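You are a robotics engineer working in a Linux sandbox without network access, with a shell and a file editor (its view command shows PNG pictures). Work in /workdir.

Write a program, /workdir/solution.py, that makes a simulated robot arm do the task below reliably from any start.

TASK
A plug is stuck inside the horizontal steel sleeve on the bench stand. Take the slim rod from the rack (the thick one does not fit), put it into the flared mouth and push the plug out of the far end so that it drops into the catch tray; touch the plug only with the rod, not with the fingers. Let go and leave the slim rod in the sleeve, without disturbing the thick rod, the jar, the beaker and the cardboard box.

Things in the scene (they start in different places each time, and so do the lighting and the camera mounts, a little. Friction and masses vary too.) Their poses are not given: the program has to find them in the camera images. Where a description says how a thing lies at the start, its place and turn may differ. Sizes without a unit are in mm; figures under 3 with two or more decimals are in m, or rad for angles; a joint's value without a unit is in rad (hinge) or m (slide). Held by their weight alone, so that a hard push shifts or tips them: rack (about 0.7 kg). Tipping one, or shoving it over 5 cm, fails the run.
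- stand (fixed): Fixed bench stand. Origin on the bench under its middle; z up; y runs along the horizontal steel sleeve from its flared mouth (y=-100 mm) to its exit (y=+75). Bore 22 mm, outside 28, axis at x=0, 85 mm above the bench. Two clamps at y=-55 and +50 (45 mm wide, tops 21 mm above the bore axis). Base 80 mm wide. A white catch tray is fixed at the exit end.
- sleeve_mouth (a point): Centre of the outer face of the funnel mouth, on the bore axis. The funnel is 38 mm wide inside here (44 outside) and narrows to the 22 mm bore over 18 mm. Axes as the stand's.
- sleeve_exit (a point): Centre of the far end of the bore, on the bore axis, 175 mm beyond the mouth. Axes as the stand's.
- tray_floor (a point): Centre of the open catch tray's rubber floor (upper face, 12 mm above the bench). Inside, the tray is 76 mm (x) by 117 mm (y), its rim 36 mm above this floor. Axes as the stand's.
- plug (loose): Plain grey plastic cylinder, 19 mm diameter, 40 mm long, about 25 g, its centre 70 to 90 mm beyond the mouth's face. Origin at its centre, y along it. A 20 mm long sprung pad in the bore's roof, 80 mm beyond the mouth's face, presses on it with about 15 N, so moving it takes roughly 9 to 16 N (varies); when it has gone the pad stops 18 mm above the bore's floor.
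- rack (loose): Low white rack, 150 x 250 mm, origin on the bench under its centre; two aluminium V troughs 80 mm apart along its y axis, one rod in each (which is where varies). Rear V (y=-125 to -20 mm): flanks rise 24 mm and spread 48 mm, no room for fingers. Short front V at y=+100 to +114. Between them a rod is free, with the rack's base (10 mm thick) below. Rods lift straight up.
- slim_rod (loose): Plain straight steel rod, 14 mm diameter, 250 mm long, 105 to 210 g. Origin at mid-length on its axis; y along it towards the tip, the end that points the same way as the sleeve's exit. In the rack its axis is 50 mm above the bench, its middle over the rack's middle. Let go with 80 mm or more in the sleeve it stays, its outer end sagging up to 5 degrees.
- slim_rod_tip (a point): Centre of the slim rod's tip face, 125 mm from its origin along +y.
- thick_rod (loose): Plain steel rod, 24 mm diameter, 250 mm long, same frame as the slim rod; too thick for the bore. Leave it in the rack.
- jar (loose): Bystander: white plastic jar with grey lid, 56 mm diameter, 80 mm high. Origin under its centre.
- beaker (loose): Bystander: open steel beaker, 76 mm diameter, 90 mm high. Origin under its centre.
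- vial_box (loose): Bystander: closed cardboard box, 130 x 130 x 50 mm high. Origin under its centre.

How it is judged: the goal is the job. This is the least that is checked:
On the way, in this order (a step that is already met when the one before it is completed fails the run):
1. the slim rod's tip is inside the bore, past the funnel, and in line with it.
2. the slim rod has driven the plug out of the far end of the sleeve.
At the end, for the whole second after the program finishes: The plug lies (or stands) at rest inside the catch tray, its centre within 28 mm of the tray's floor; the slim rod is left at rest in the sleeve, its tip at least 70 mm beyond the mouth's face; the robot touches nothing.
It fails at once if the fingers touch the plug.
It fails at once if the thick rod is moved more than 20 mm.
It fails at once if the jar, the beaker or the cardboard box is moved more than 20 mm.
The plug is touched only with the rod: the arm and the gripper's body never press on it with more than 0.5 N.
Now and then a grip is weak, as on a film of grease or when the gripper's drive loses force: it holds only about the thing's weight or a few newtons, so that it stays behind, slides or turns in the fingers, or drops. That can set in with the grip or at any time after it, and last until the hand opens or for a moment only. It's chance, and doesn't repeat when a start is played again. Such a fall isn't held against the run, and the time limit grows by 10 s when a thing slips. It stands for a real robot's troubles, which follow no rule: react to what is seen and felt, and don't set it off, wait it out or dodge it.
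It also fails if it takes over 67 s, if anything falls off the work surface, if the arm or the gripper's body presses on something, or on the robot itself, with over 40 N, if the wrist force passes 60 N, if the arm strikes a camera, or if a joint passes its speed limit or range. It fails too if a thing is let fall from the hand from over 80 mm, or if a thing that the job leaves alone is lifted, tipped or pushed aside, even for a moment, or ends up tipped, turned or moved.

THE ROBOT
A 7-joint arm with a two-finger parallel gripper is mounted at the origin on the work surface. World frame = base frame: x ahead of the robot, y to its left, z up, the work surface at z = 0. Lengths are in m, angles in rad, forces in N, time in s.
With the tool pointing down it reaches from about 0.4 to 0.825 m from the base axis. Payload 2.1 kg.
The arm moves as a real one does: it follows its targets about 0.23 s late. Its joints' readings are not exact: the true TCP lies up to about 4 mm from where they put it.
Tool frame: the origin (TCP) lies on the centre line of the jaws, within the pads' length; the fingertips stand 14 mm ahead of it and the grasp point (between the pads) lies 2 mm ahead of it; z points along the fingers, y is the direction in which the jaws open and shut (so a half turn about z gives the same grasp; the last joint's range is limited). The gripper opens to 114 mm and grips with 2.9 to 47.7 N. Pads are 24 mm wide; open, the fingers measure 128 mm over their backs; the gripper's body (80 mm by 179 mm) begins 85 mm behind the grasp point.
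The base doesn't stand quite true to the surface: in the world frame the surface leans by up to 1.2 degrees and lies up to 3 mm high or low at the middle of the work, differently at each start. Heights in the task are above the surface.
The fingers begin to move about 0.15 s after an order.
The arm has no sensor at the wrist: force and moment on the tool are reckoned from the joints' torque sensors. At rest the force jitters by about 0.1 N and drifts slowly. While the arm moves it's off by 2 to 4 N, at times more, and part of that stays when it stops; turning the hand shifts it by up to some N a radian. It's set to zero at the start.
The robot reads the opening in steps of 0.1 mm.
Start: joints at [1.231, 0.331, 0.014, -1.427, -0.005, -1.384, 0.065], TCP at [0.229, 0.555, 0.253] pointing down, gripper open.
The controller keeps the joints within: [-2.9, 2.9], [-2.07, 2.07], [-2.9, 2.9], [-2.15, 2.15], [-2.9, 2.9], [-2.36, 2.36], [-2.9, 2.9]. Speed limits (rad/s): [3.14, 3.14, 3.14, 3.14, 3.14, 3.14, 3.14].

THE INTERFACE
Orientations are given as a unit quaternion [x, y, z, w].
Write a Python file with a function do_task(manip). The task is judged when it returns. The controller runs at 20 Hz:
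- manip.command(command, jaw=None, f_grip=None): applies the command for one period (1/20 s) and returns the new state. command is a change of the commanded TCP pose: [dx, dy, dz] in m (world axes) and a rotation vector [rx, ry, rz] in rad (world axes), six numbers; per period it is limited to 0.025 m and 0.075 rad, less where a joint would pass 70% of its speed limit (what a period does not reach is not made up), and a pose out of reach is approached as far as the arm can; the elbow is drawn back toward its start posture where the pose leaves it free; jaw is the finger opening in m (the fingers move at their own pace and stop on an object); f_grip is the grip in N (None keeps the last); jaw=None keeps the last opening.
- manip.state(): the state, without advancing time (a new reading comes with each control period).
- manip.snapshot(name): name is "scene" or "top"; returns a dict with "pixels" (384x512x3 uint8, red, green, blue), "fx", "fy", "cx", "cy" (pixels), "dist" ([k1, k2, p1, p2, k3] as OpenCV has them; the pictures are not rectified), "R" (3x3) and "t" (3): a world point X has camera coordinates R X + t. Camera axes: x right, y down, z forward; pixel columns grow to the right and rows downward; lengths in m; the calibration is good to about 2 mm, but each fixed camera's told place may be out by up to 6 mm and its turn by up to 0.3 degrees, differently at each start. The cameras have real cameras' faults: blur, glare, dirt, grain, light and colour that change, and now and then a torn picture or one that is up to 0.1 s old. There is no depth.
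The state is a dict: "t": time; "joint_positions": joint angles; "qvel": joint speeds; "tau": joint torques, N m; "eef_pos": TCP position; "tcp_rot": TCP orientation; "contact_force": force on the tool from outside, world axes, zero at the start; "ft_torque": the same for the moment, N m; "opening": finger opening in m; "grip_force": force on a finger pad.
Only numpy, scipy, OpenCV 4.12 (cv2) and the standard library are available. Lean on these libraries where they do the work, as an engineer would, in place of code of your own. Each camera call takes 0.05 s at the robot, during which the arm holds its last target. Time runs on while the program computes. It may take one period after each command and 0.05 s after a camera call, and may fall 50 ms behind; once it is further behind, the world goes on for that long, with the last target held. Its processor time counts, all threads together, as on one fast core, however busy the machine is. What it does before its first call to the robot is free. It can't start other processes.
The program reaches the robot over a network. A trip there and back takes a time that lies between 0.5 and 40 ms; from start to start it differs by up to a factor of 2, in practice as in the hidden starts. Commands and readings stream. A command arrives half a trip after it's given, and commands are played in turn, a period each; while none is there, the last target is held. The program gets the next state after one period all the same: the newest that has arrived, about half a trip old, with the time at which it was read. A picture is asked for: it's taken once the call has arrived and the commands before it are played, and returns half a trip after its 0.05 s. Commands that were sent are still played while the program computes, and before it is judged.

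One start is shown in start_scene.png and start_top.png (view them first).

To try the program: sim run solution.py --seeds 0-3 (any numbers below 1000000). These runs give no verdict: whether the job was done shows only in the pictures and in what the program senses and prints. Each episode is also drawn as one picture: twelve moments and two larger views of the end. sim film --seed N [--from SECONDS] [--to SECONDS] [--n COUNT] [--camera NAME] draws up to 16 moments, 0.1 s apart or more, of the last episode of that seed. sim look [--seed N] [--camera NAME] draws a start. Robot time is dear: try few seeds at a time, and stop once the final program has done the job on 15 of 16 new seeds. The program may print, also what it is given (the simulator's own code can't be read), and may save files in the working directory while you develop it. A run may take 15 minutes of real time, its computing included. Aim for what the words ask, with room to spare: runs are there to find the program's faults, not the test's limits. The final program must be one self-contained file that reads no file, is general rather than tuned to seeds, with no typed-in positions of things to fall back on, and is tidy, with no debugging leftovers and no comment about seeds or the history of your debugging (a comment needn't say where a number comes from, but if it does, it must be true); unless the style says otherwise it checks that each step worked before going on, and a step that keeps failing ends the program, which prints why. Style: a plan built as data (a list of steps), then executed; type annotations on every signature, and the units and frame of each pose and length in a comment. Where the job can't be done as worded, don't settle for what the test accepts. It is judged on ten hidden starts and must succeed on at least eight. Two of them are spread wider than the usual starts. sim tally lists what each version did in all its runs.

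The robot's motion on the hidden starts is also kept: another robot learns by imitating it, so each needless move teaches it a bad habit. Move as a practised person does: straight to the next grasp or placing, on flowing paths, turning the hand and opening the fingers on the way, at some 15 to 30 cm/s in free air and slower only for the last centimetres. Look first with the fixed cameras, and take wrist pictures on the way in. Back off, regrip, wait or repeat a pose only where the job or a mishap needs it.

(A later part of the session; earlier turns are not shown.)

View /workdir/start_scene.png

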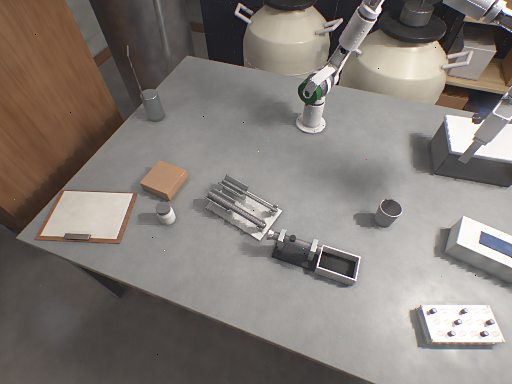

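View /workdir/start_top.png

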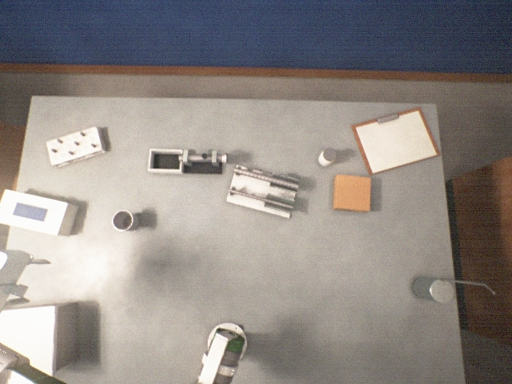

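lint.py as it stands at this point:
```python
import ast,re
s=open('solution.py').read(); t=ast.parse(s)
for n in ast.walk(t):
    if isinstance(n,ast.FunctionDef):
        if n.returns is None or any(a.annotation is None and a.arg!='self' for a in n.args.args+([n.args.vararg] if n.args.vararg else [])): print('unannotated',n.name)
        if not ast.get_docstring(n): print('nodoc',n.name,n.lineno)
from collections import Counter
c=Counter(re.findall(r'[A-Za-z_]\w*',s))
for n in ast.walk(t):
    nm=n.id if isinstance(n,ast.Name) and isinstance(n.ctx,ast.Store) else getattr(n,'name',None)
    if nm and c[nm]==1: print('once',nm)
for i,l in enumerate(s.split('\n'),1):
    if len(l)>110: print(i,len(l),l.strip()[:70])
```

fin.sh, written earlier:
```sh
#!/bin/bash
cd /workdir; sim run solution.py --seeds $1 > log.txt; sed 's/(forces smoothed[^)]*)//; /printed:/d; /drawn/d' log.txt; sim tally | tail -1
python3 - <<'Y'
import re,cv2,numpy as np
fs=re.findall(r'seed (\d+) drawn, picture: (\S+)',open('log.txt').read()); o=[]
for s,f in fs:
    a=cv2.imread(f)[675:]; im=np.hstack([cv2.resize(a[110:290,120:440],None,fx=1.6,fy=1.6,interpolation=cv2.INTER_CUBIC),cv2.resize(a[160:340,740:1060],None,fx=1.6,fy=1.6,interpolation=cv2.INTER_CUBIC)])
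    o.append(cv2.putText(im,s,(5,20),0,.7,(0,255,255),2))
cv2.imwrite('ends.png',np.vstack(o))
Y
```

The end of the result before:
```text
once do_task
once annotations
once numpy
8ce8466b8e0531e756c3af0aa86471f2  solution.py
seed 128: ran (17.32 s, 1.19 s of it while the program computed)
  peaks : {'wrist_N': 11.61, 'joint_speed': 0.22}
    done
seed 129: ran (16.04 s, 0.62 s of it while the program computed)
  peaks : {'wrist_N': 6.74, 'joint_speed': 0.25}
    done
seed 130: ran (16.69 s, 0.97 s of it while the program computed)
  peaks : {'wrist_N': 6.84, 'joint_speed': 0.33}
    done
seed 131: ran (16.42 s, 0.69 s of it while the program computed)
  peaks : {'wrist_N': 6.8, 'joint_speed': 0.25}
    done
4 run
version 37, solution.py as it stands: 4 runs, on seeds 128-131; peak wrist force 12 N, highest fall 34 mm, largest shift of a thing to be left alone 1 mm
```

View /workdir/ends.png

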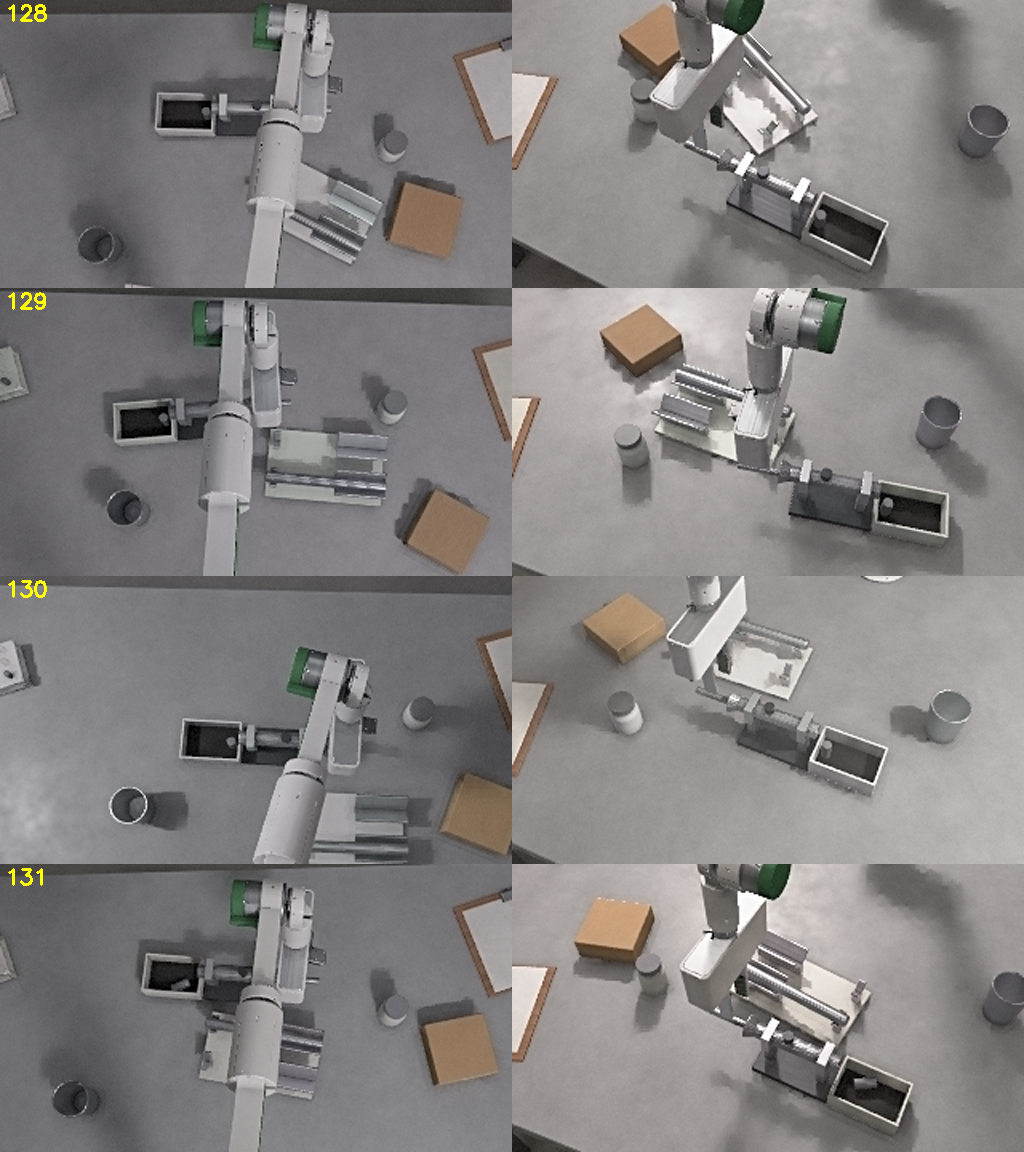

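```bash
cd /workdir && ./fin.sh 132-135
```

View /workdir/ends.png

```text
seed 132: ran (17.12 s, 1.19 s of it while the program computed)
  peaks : {'wrist_N': 6.89, 'joint_speed': 0.3}
    done
seed 133: ran (15.97 s, 0.66 s of it while the program computed)
  peaks : {'wrist_N': 7.87, 'joint_speed': 0.24}
    done
seed 134: ran (16.92 s, 0.65 s of it while the program computed)
  peaks : {'wrist_N': 13.18, 'joint_speed': 0.26}
    done
seed 135: ran (16.5 s, 0.93 s of it while the program computed)
  peaks : {'wrist_N': 7.38, 'joint_speed': 0.34}
    done
4 run
version 37, solution.py as it stands: 8 runs, on seeds 128-135; peak wrist force 13 N, highest fall 34 mm, largest shift of a thing to be left alone 2 mm
```

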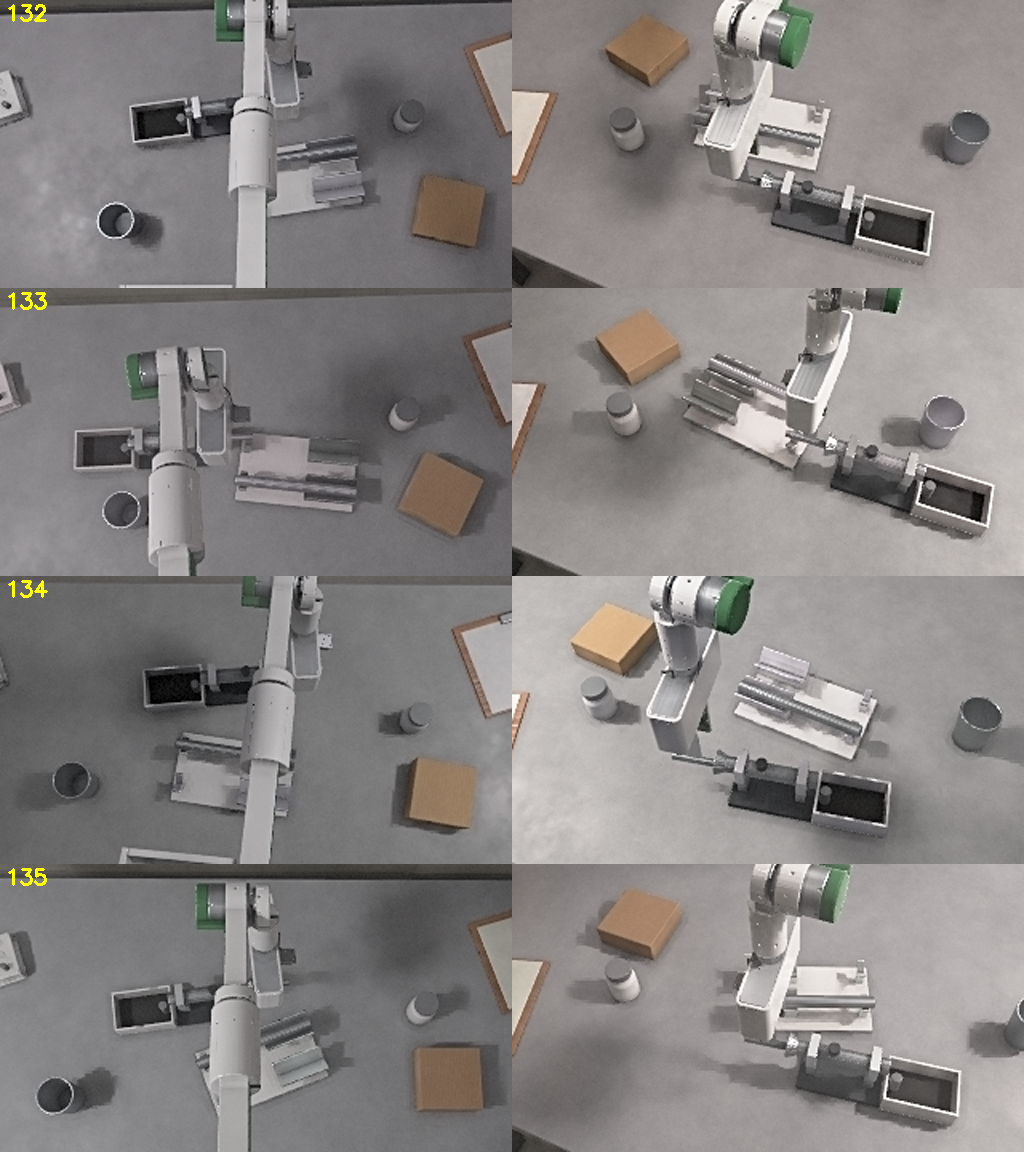

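```bash
cd /workdir && md5sum solution.py && ./fin.sh 136-139
```

```text
8ce8466b8e0531e756c3af0aa86471f2  solution.py
seed 136: ran (16.94 s, 0.97 s of it while the program computed)
  peaks : {'wrist_N': 7.38, 'joint_speed': 0.23}
    done
seed 137: ran (17.25 s, 0.98 s of it while the program computed)
  peaks : {'wrist_N': 7.97, 'joint_speed': 0.31}
    done
seed 138: ran (16.42 s, 0.9 s of it while the program computed)
  peaks : {'wrist_N': 6.12, 'joint_speed': 0.27}
    done
seed 139: ran (15.56 s, 0.93 s of it while the program computed)
  peaks : {'wrist_N': 8.79, 'joint_speed': 0.22}
    done
4 run
version 37, solution.py as it stands: 12 runs, on seeds 128-139; peak wrist force 13 N, highest fall 35 mm, largest shift of a thing to be left alone 2 mm
```

View /workdir/ends.png

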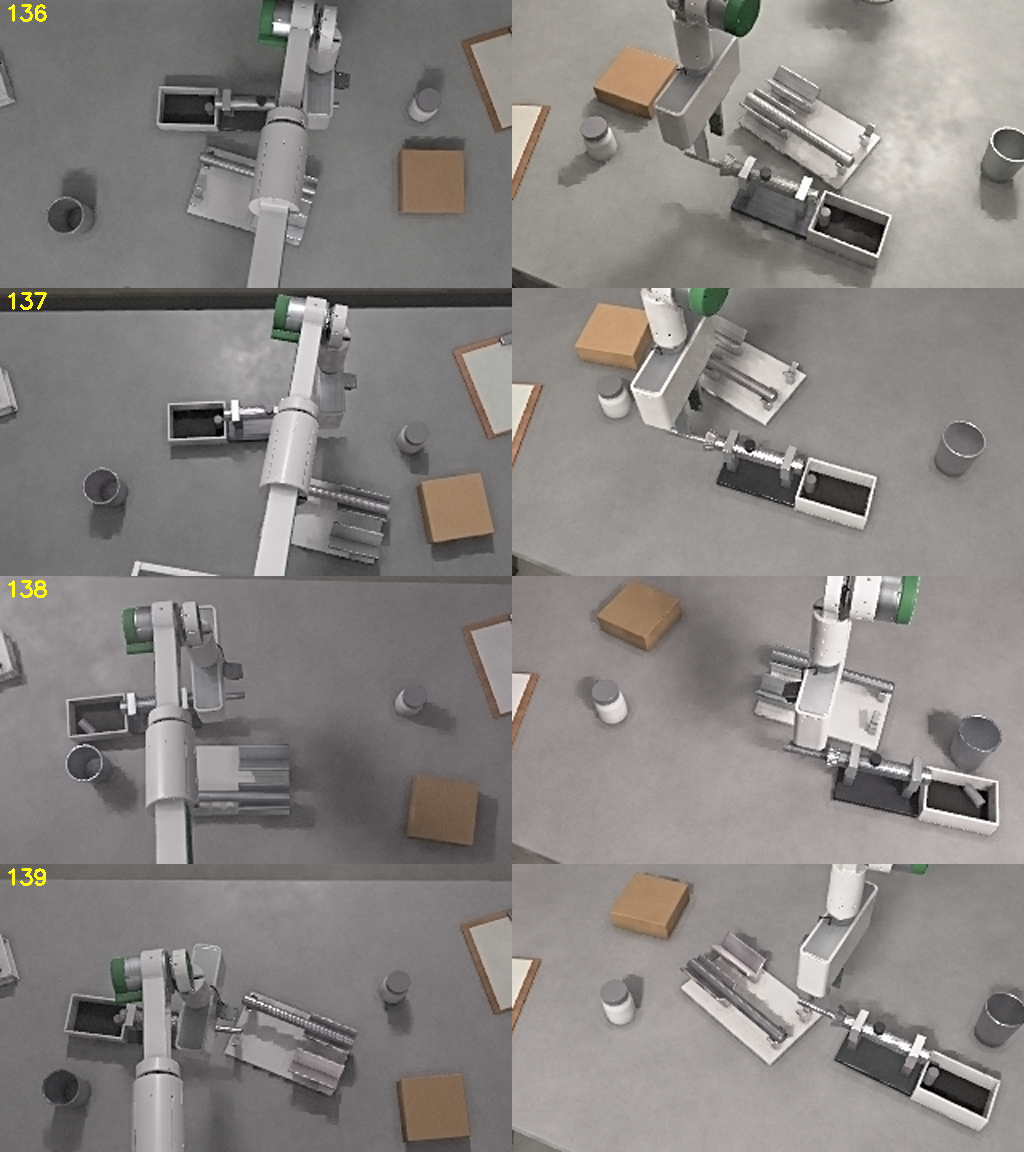

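```bash
cd /workdir && ./fin.sh 140-143
```

```text
seed 140: ran (16.72 s, 0.86 s of it while the program computed)
  peaks : {'wrist_N': 8.26, 'joint_speed': 0.31}
    done
seed 141: ran (15.79 s, 1.02 s of it while the program computed)
  peaks : {'wrist_N': 7.94, 'joint_speed': 0.25}
    done
seed 142: ran (17.16 s, 1.19 s of it while the program computed)
  peaks : {'wrist_N': 6.86, 'joint_speed': 0.33}
    done
seed 143: ran (16.07 s, 0.85 s of it while the program computed)
  peaks : {'wrist_N': 8.38, 'joint_speed': 0.34}
    done
4 run
version 37, solution.py as it stands: 16 runs, on seeds 128-143; peak wrist force 13 N, highest fall 35 mm, largest shift of a thing to be left alone 6 mm
```

View /workdir/ends.png

```bash
cd /workdir && cat fin.sh && sim tally | tail -15 && ls -t | head -20
```

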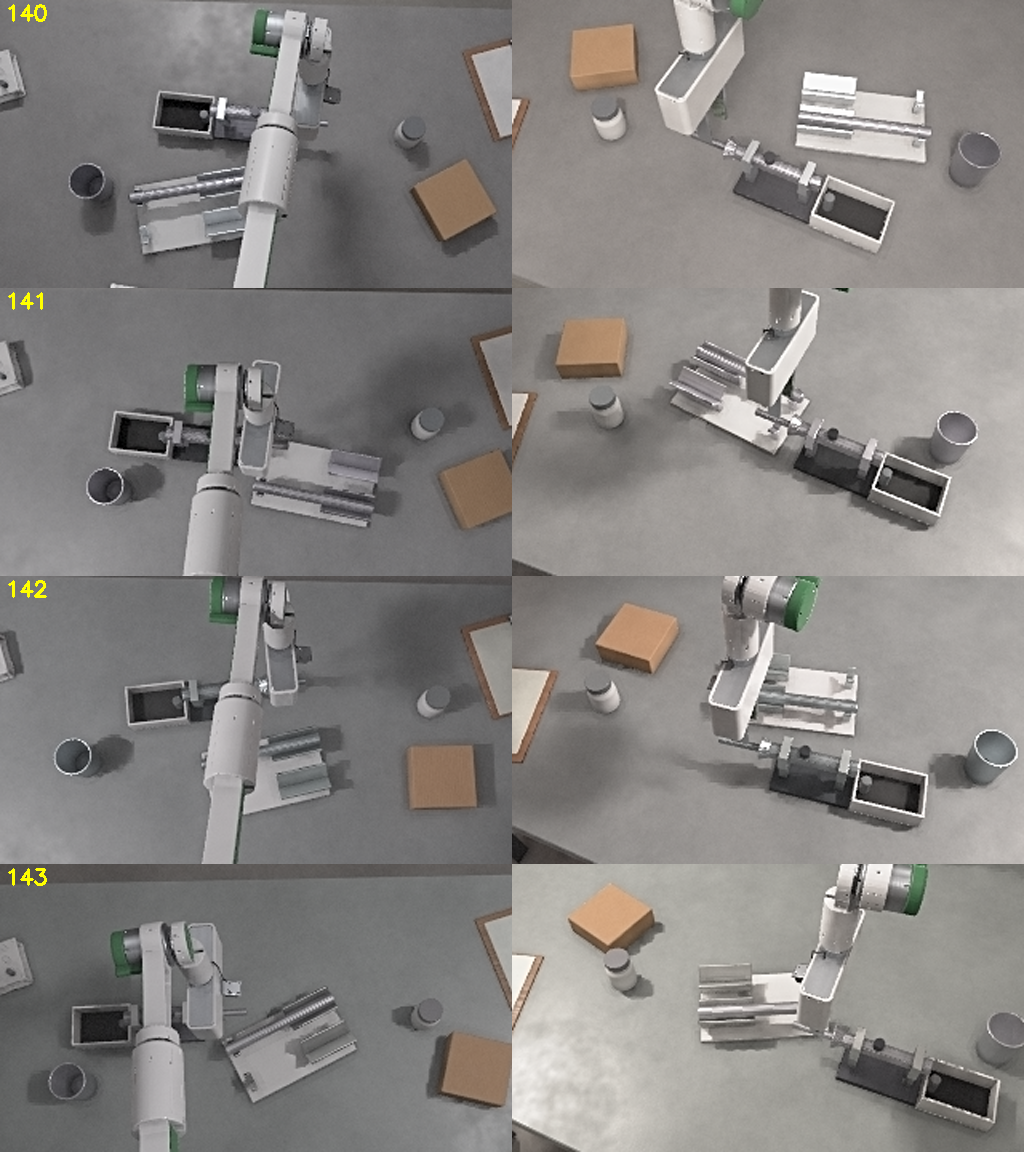

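```text
#!/bin/bash
cd /workdir; sim run solution.py --seeds $1 > log.txt; sed 's/(forces smoothed[^)]*)//; /printed:/d; /drawn/d' log.txt; sim tally | tail -1
python3 - <<'Y'
import re,cv2,numpy as np
fs=re.findall(r'seed (\d+) drawn, picture: (\S+)',open('log.txt').read()); o=[]
for s,f in fs:
    a=cv2.imread(f)[675:]; im=np.hstack([cv2.resize(a[110:290,120:440],None,fx=1.6,fy=1.6,interpolation=cv2.INTER_CUBIC),cv2.resize(a[160:340,740:1060],None,fx=1.6,fy=1.6,interpolation=cv2.INTER_CUBIC)])
    o.append(cv2.putText(im,s,(5,20),0,.7,(0,255,255),2))
cv2.imwrite('ends.png',np.vstack(o))
Y
versions 1-25: 65 runs
version 26, dev.py: 1 runs, on seeds 100; peak wrist force 6 N, highest fall 29 mm, largest shift of a thing to be left alone 0 mm
version 27, dev.py: 2 runs, on seeds 9,100; peak wrist force 8 N, highest fall 30 mm, largest shift of a thing to be left alone 4 mm
version 28, solution.py: 8 runs, on seeds 104-111; peak wrist force 8 N, highest fall 33 mm, largest shift of a thing to be left alone 5 mm
version 29, dev.py: 2 runs, on seeds 105,111; peak wrist force 8 N, highest fall 24 mm, largest shift of a thing to be left alone 1 mm
version 30, solution.py: 4 runs, on seeds 112-115; peak wrist force 20 N, highest fall 33 mm, largest shift of a thing to be left alone 5 mm
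version 31, dev.py: 1 runs, on seeds 114; peak wrist force 19 N, highest fall 35 mm, largest shift of a thing to be left alone 6 mm
version 32, dev.py: 1 runs, on seeds 114; peak wrist force 6 N, highest fall 24 mm, largest shift of a thing to be left alone 0 mm
version 33, solution.py: 4 runs, on seeds 116-119; peak wrist force 9 N, highest fall 33 mm, largest shift of a thing to be left alone 8 mm
version 34, dev.py: 1 runs, on seeds 118; peak wrist force 9 N, highest fall 28 mm, largest shift of a thing to be left alone 6 mm
version 35, dev.py: 4 runs, on seeds 100,118,124-125; peak wrist force 10 N, highest fall 31 mm, largest shift of a thing to be left alone 1 mm
version 36, solution.py: 8 runs, on seeds 120-127; peak wrist force 10 N, highest fall 31 mm, largest shift of a thing to be left alone 2 mm
version 37, solution.py as it stands: 16 runs, on seeds 128-143; peak wrist force 13 N, highest fall 35 mm, largest shift of a thing to be left alone 6 mm
ends.png
log.txt
pics
solution.py
e.py
t17.py
z.png
t16.py
logs
dev.py
t9.py
ov.py
v.png
vjar5.py
vjar4.py
vjar3.py
vjar2.py
vjar.py
t15.py
f.py
```

```bash
cd /workdir && cat ov.py && cat log.txt
```

```text
import cv2,numpy as np,re,subprocess,sys
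rows=[]
for s in sys.argv[3:]:
    t=subprocess.run(f'sim film --seed {s} --from {sys.argv[1]} --to {sys.argv[2]} --n 4 --camera top',shell=True,capture_output=True,text=True).stdout
    a=cv2.imread(re.search(r'/\S+png',t)[0],0); g=[a[r*450:(r+1)*450,c*600:(c+1)*600] for r in(0,1) for c in(0,1)]
    rows.append(np.hstack([cv2.resize(np.dstack([g[0],g[0],x])[160:300,190:390],None,fx=3,fy=3,interpolation=cv2.INTER_CUBIC) for x in g[1:]]))
cv2.imwrite('z.png',np.vstack(rows))
seed 140: ran (16.72 s, 0.86 s of it while the program computed)
  peaks (forces smoothed over 0.04 s; joint_speed as a share of its limit): {'wrist_N': 8.26, 'joint_speed': 0.31}
  printed:
    done
seed 141: ran (15.79 s, 1.02 s of it while the program computed)
  peaks (forces smoothed over 0.04 s; joint_speed as a share of its limit): {'wrist_N': 7.94, 'joint_speed': 0.25}
  printed:
    done
seed 142: ran (17.16 s, 1.19 s of it while the program computed)
  peaks (forces smoothed over 0.04 s; joint_speed as a share of its limit): {'wrist_N': 6.86, 'joint_speed': 0.33}
  printed:
    done
seed 143: ran (16.07 s, 0.85 s of it while the program computed)
  peaks (forces smoothed over 0.04 s; joint_speed as a share of its limit): {'wrist_N': 8.38, 'joint_speed': 0.34}
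  printed:
    done
seed 140 drawn, picture: /workdir/pics/film_117_140.png
seed 141 drawn, picture: /workdir/pics/film_117_141.png
seed 142 drawn, picture: /workdir/pics/film_117_142.png
seed 143 drawn, picture: /workdir/pics/film_117_143.png
4 run
```

```bash
cd /workdir && python3 - <<'E'
import cv2,numpy as np,re,subprocess
rows=[]
for s in (140,141,142,143):
    t=subprocess.run(f'sim film --seed {s} --from 0 --to 15.7 --n 4 --camera scene',shell=True,capture_output=True,text=True).stdout
    a=cv2.imread(re.search(r'/\S+png',t)[0],0); g=[a[r*450:(r+1)*450,c*600:(c+1)*600] for r in(0,1) for c in(0,1)]
    rows.append(np.hstack([cv2.resize(np.dstack([g[0],g[0],x])[150:330,150:460],None,fx=2,fy=2,interpolation=cv2.INTER_CUBIC) for x in g[1:]]))
cv2.imwrite('z.png',np.vstack(rows))
E
```

View /workdir/z.png

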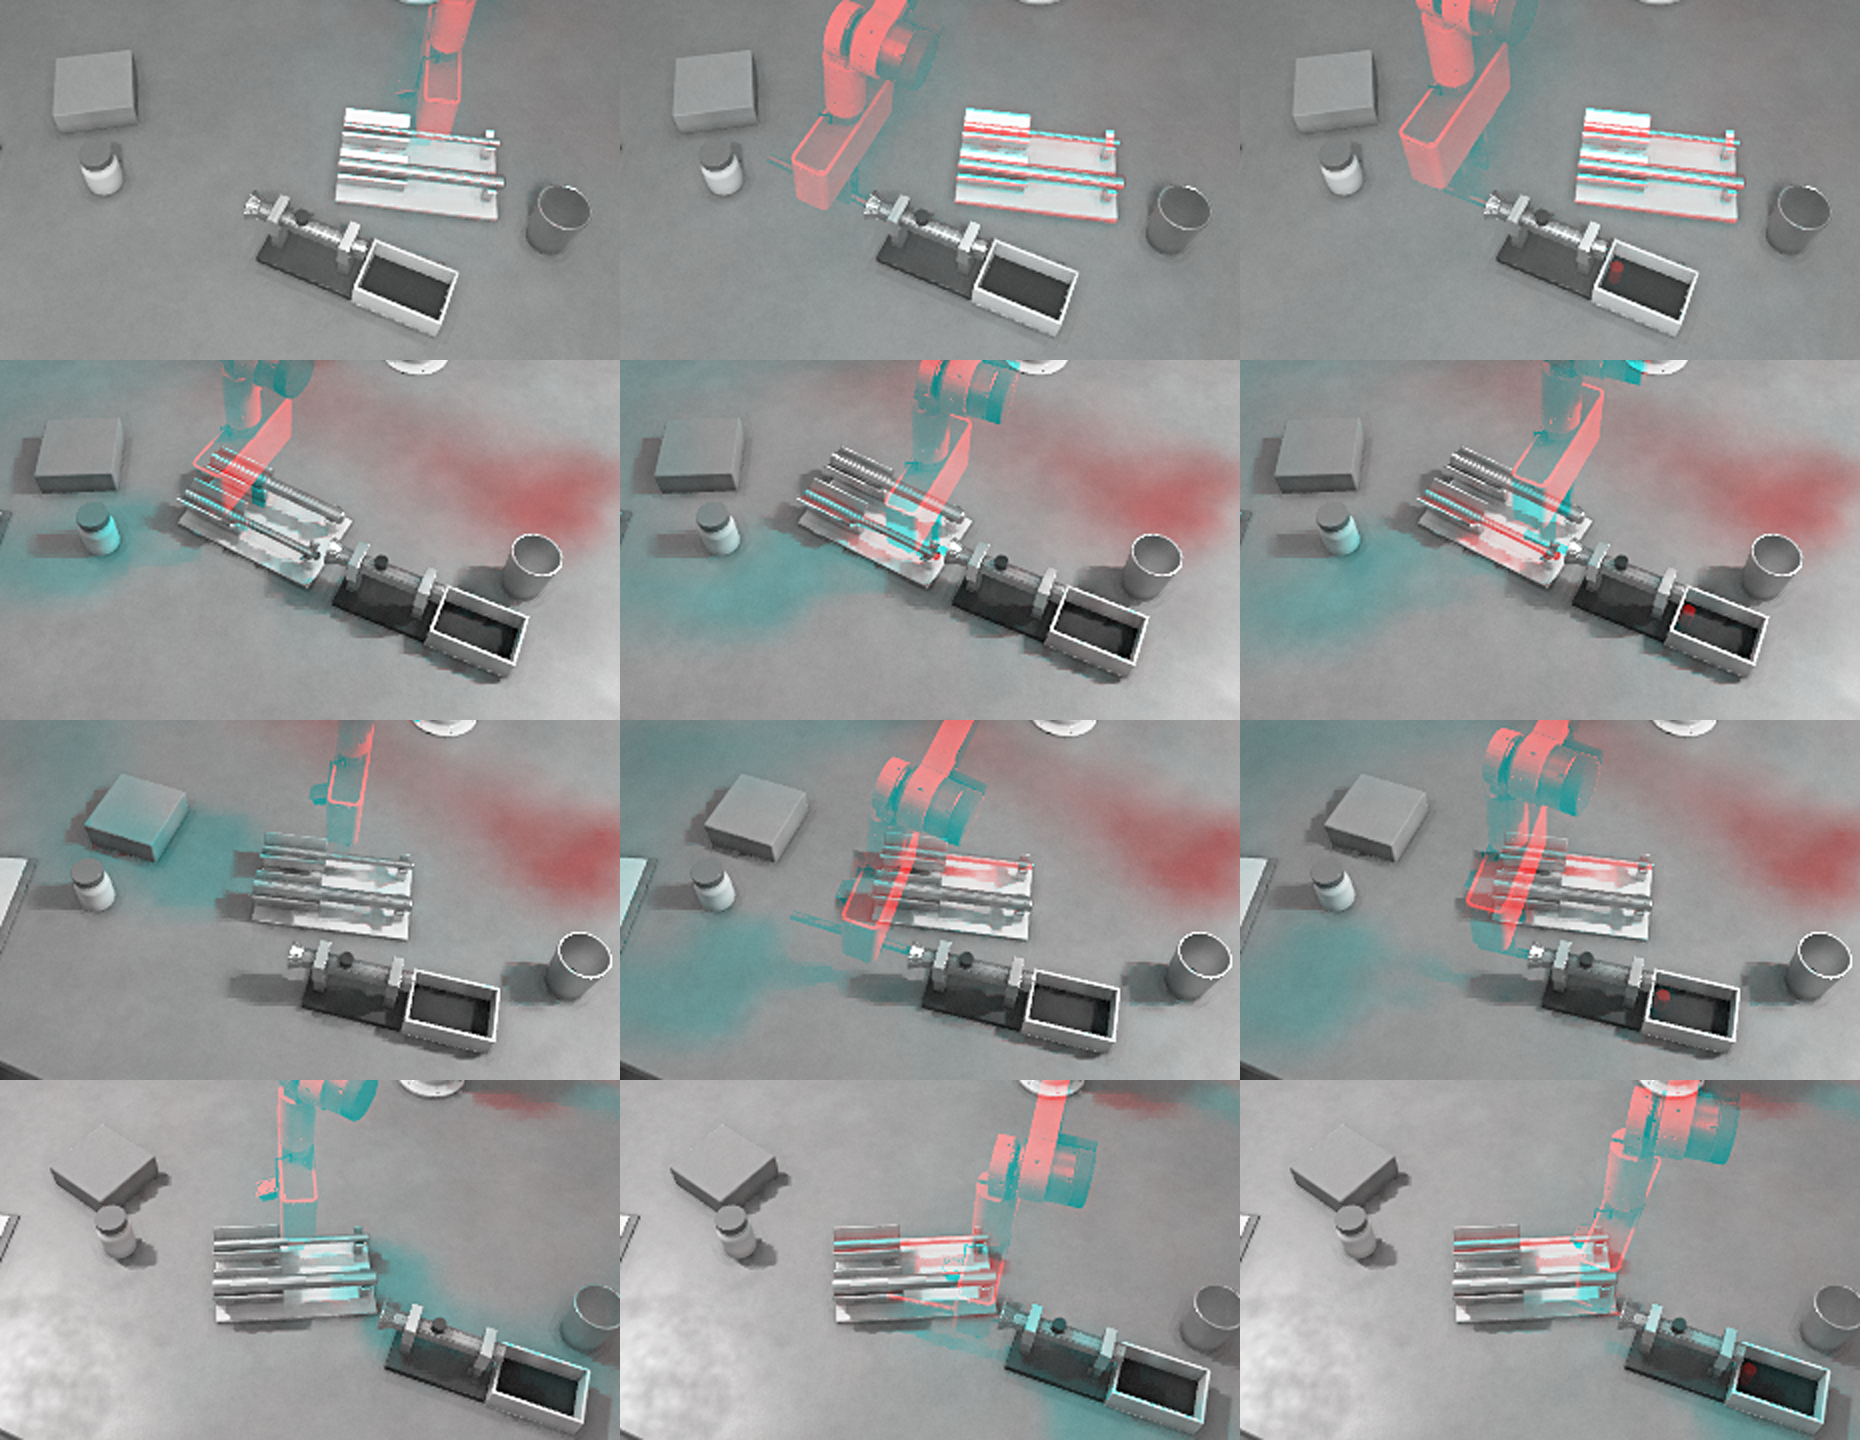

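```bash
cd /workdir && python3 - <<'E'
import cv2,numpy as np,re,subprocess
t=subprocess.run('sim film --seed 140 --from 5.2 --to 7.6 --n 4 --camera scene',shell=True,capture_output=True,text=True).stdout
print(t)
a=cv2.imread(re.search(r'/\S+png',t)[0],0); g=[a[r*450:(r+1)*450,c*600:(c+1)*600] for r in(0,1) for c in(0,1)]
cv2.imwrite('z.png',np.hstack([cv2.resize(np.dstack([g[0],g[0],x])[160:280,290:430],None,fx=4,fy=4,interpolation=cv2.INTER_CUBIC) for x in g[1:]]))
E
md5sum solution.py; python3 lint.py; grep -nE "open\(|imread|imwrite|np\.load|np\.save|seed" solution.py
```

View /workdir/z.png

```text
picture: /workdir/pics/part_22_140.png

8ce8466b8e0531e756c3af0aa86471f2  solution.py
nodoc __init__ 105
nodoc __init__ 174
nodoc __init__ 331
nodoc __init__ 404
nodoc upright 499
nodoc contrast 557
nodoc unpack 598
nodoc errors 604
nodoc __init__ 725
nodoc __init__ 848
nodoc cut 423
once do_task
once annotations
once numpy
```

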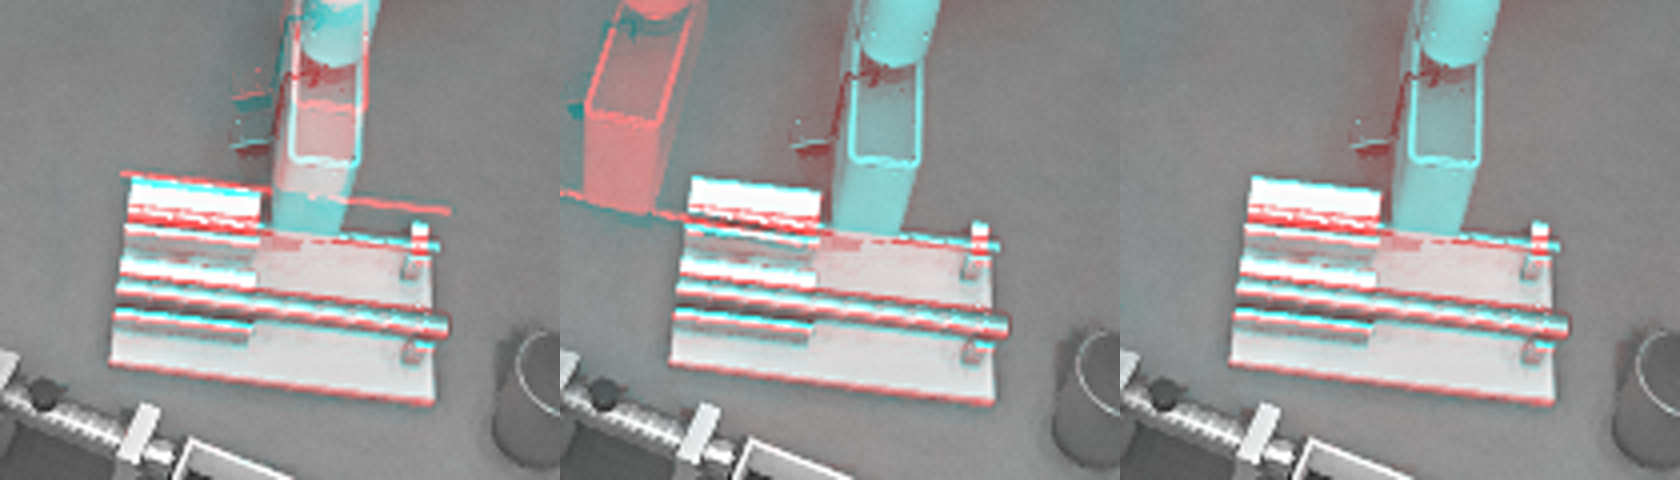

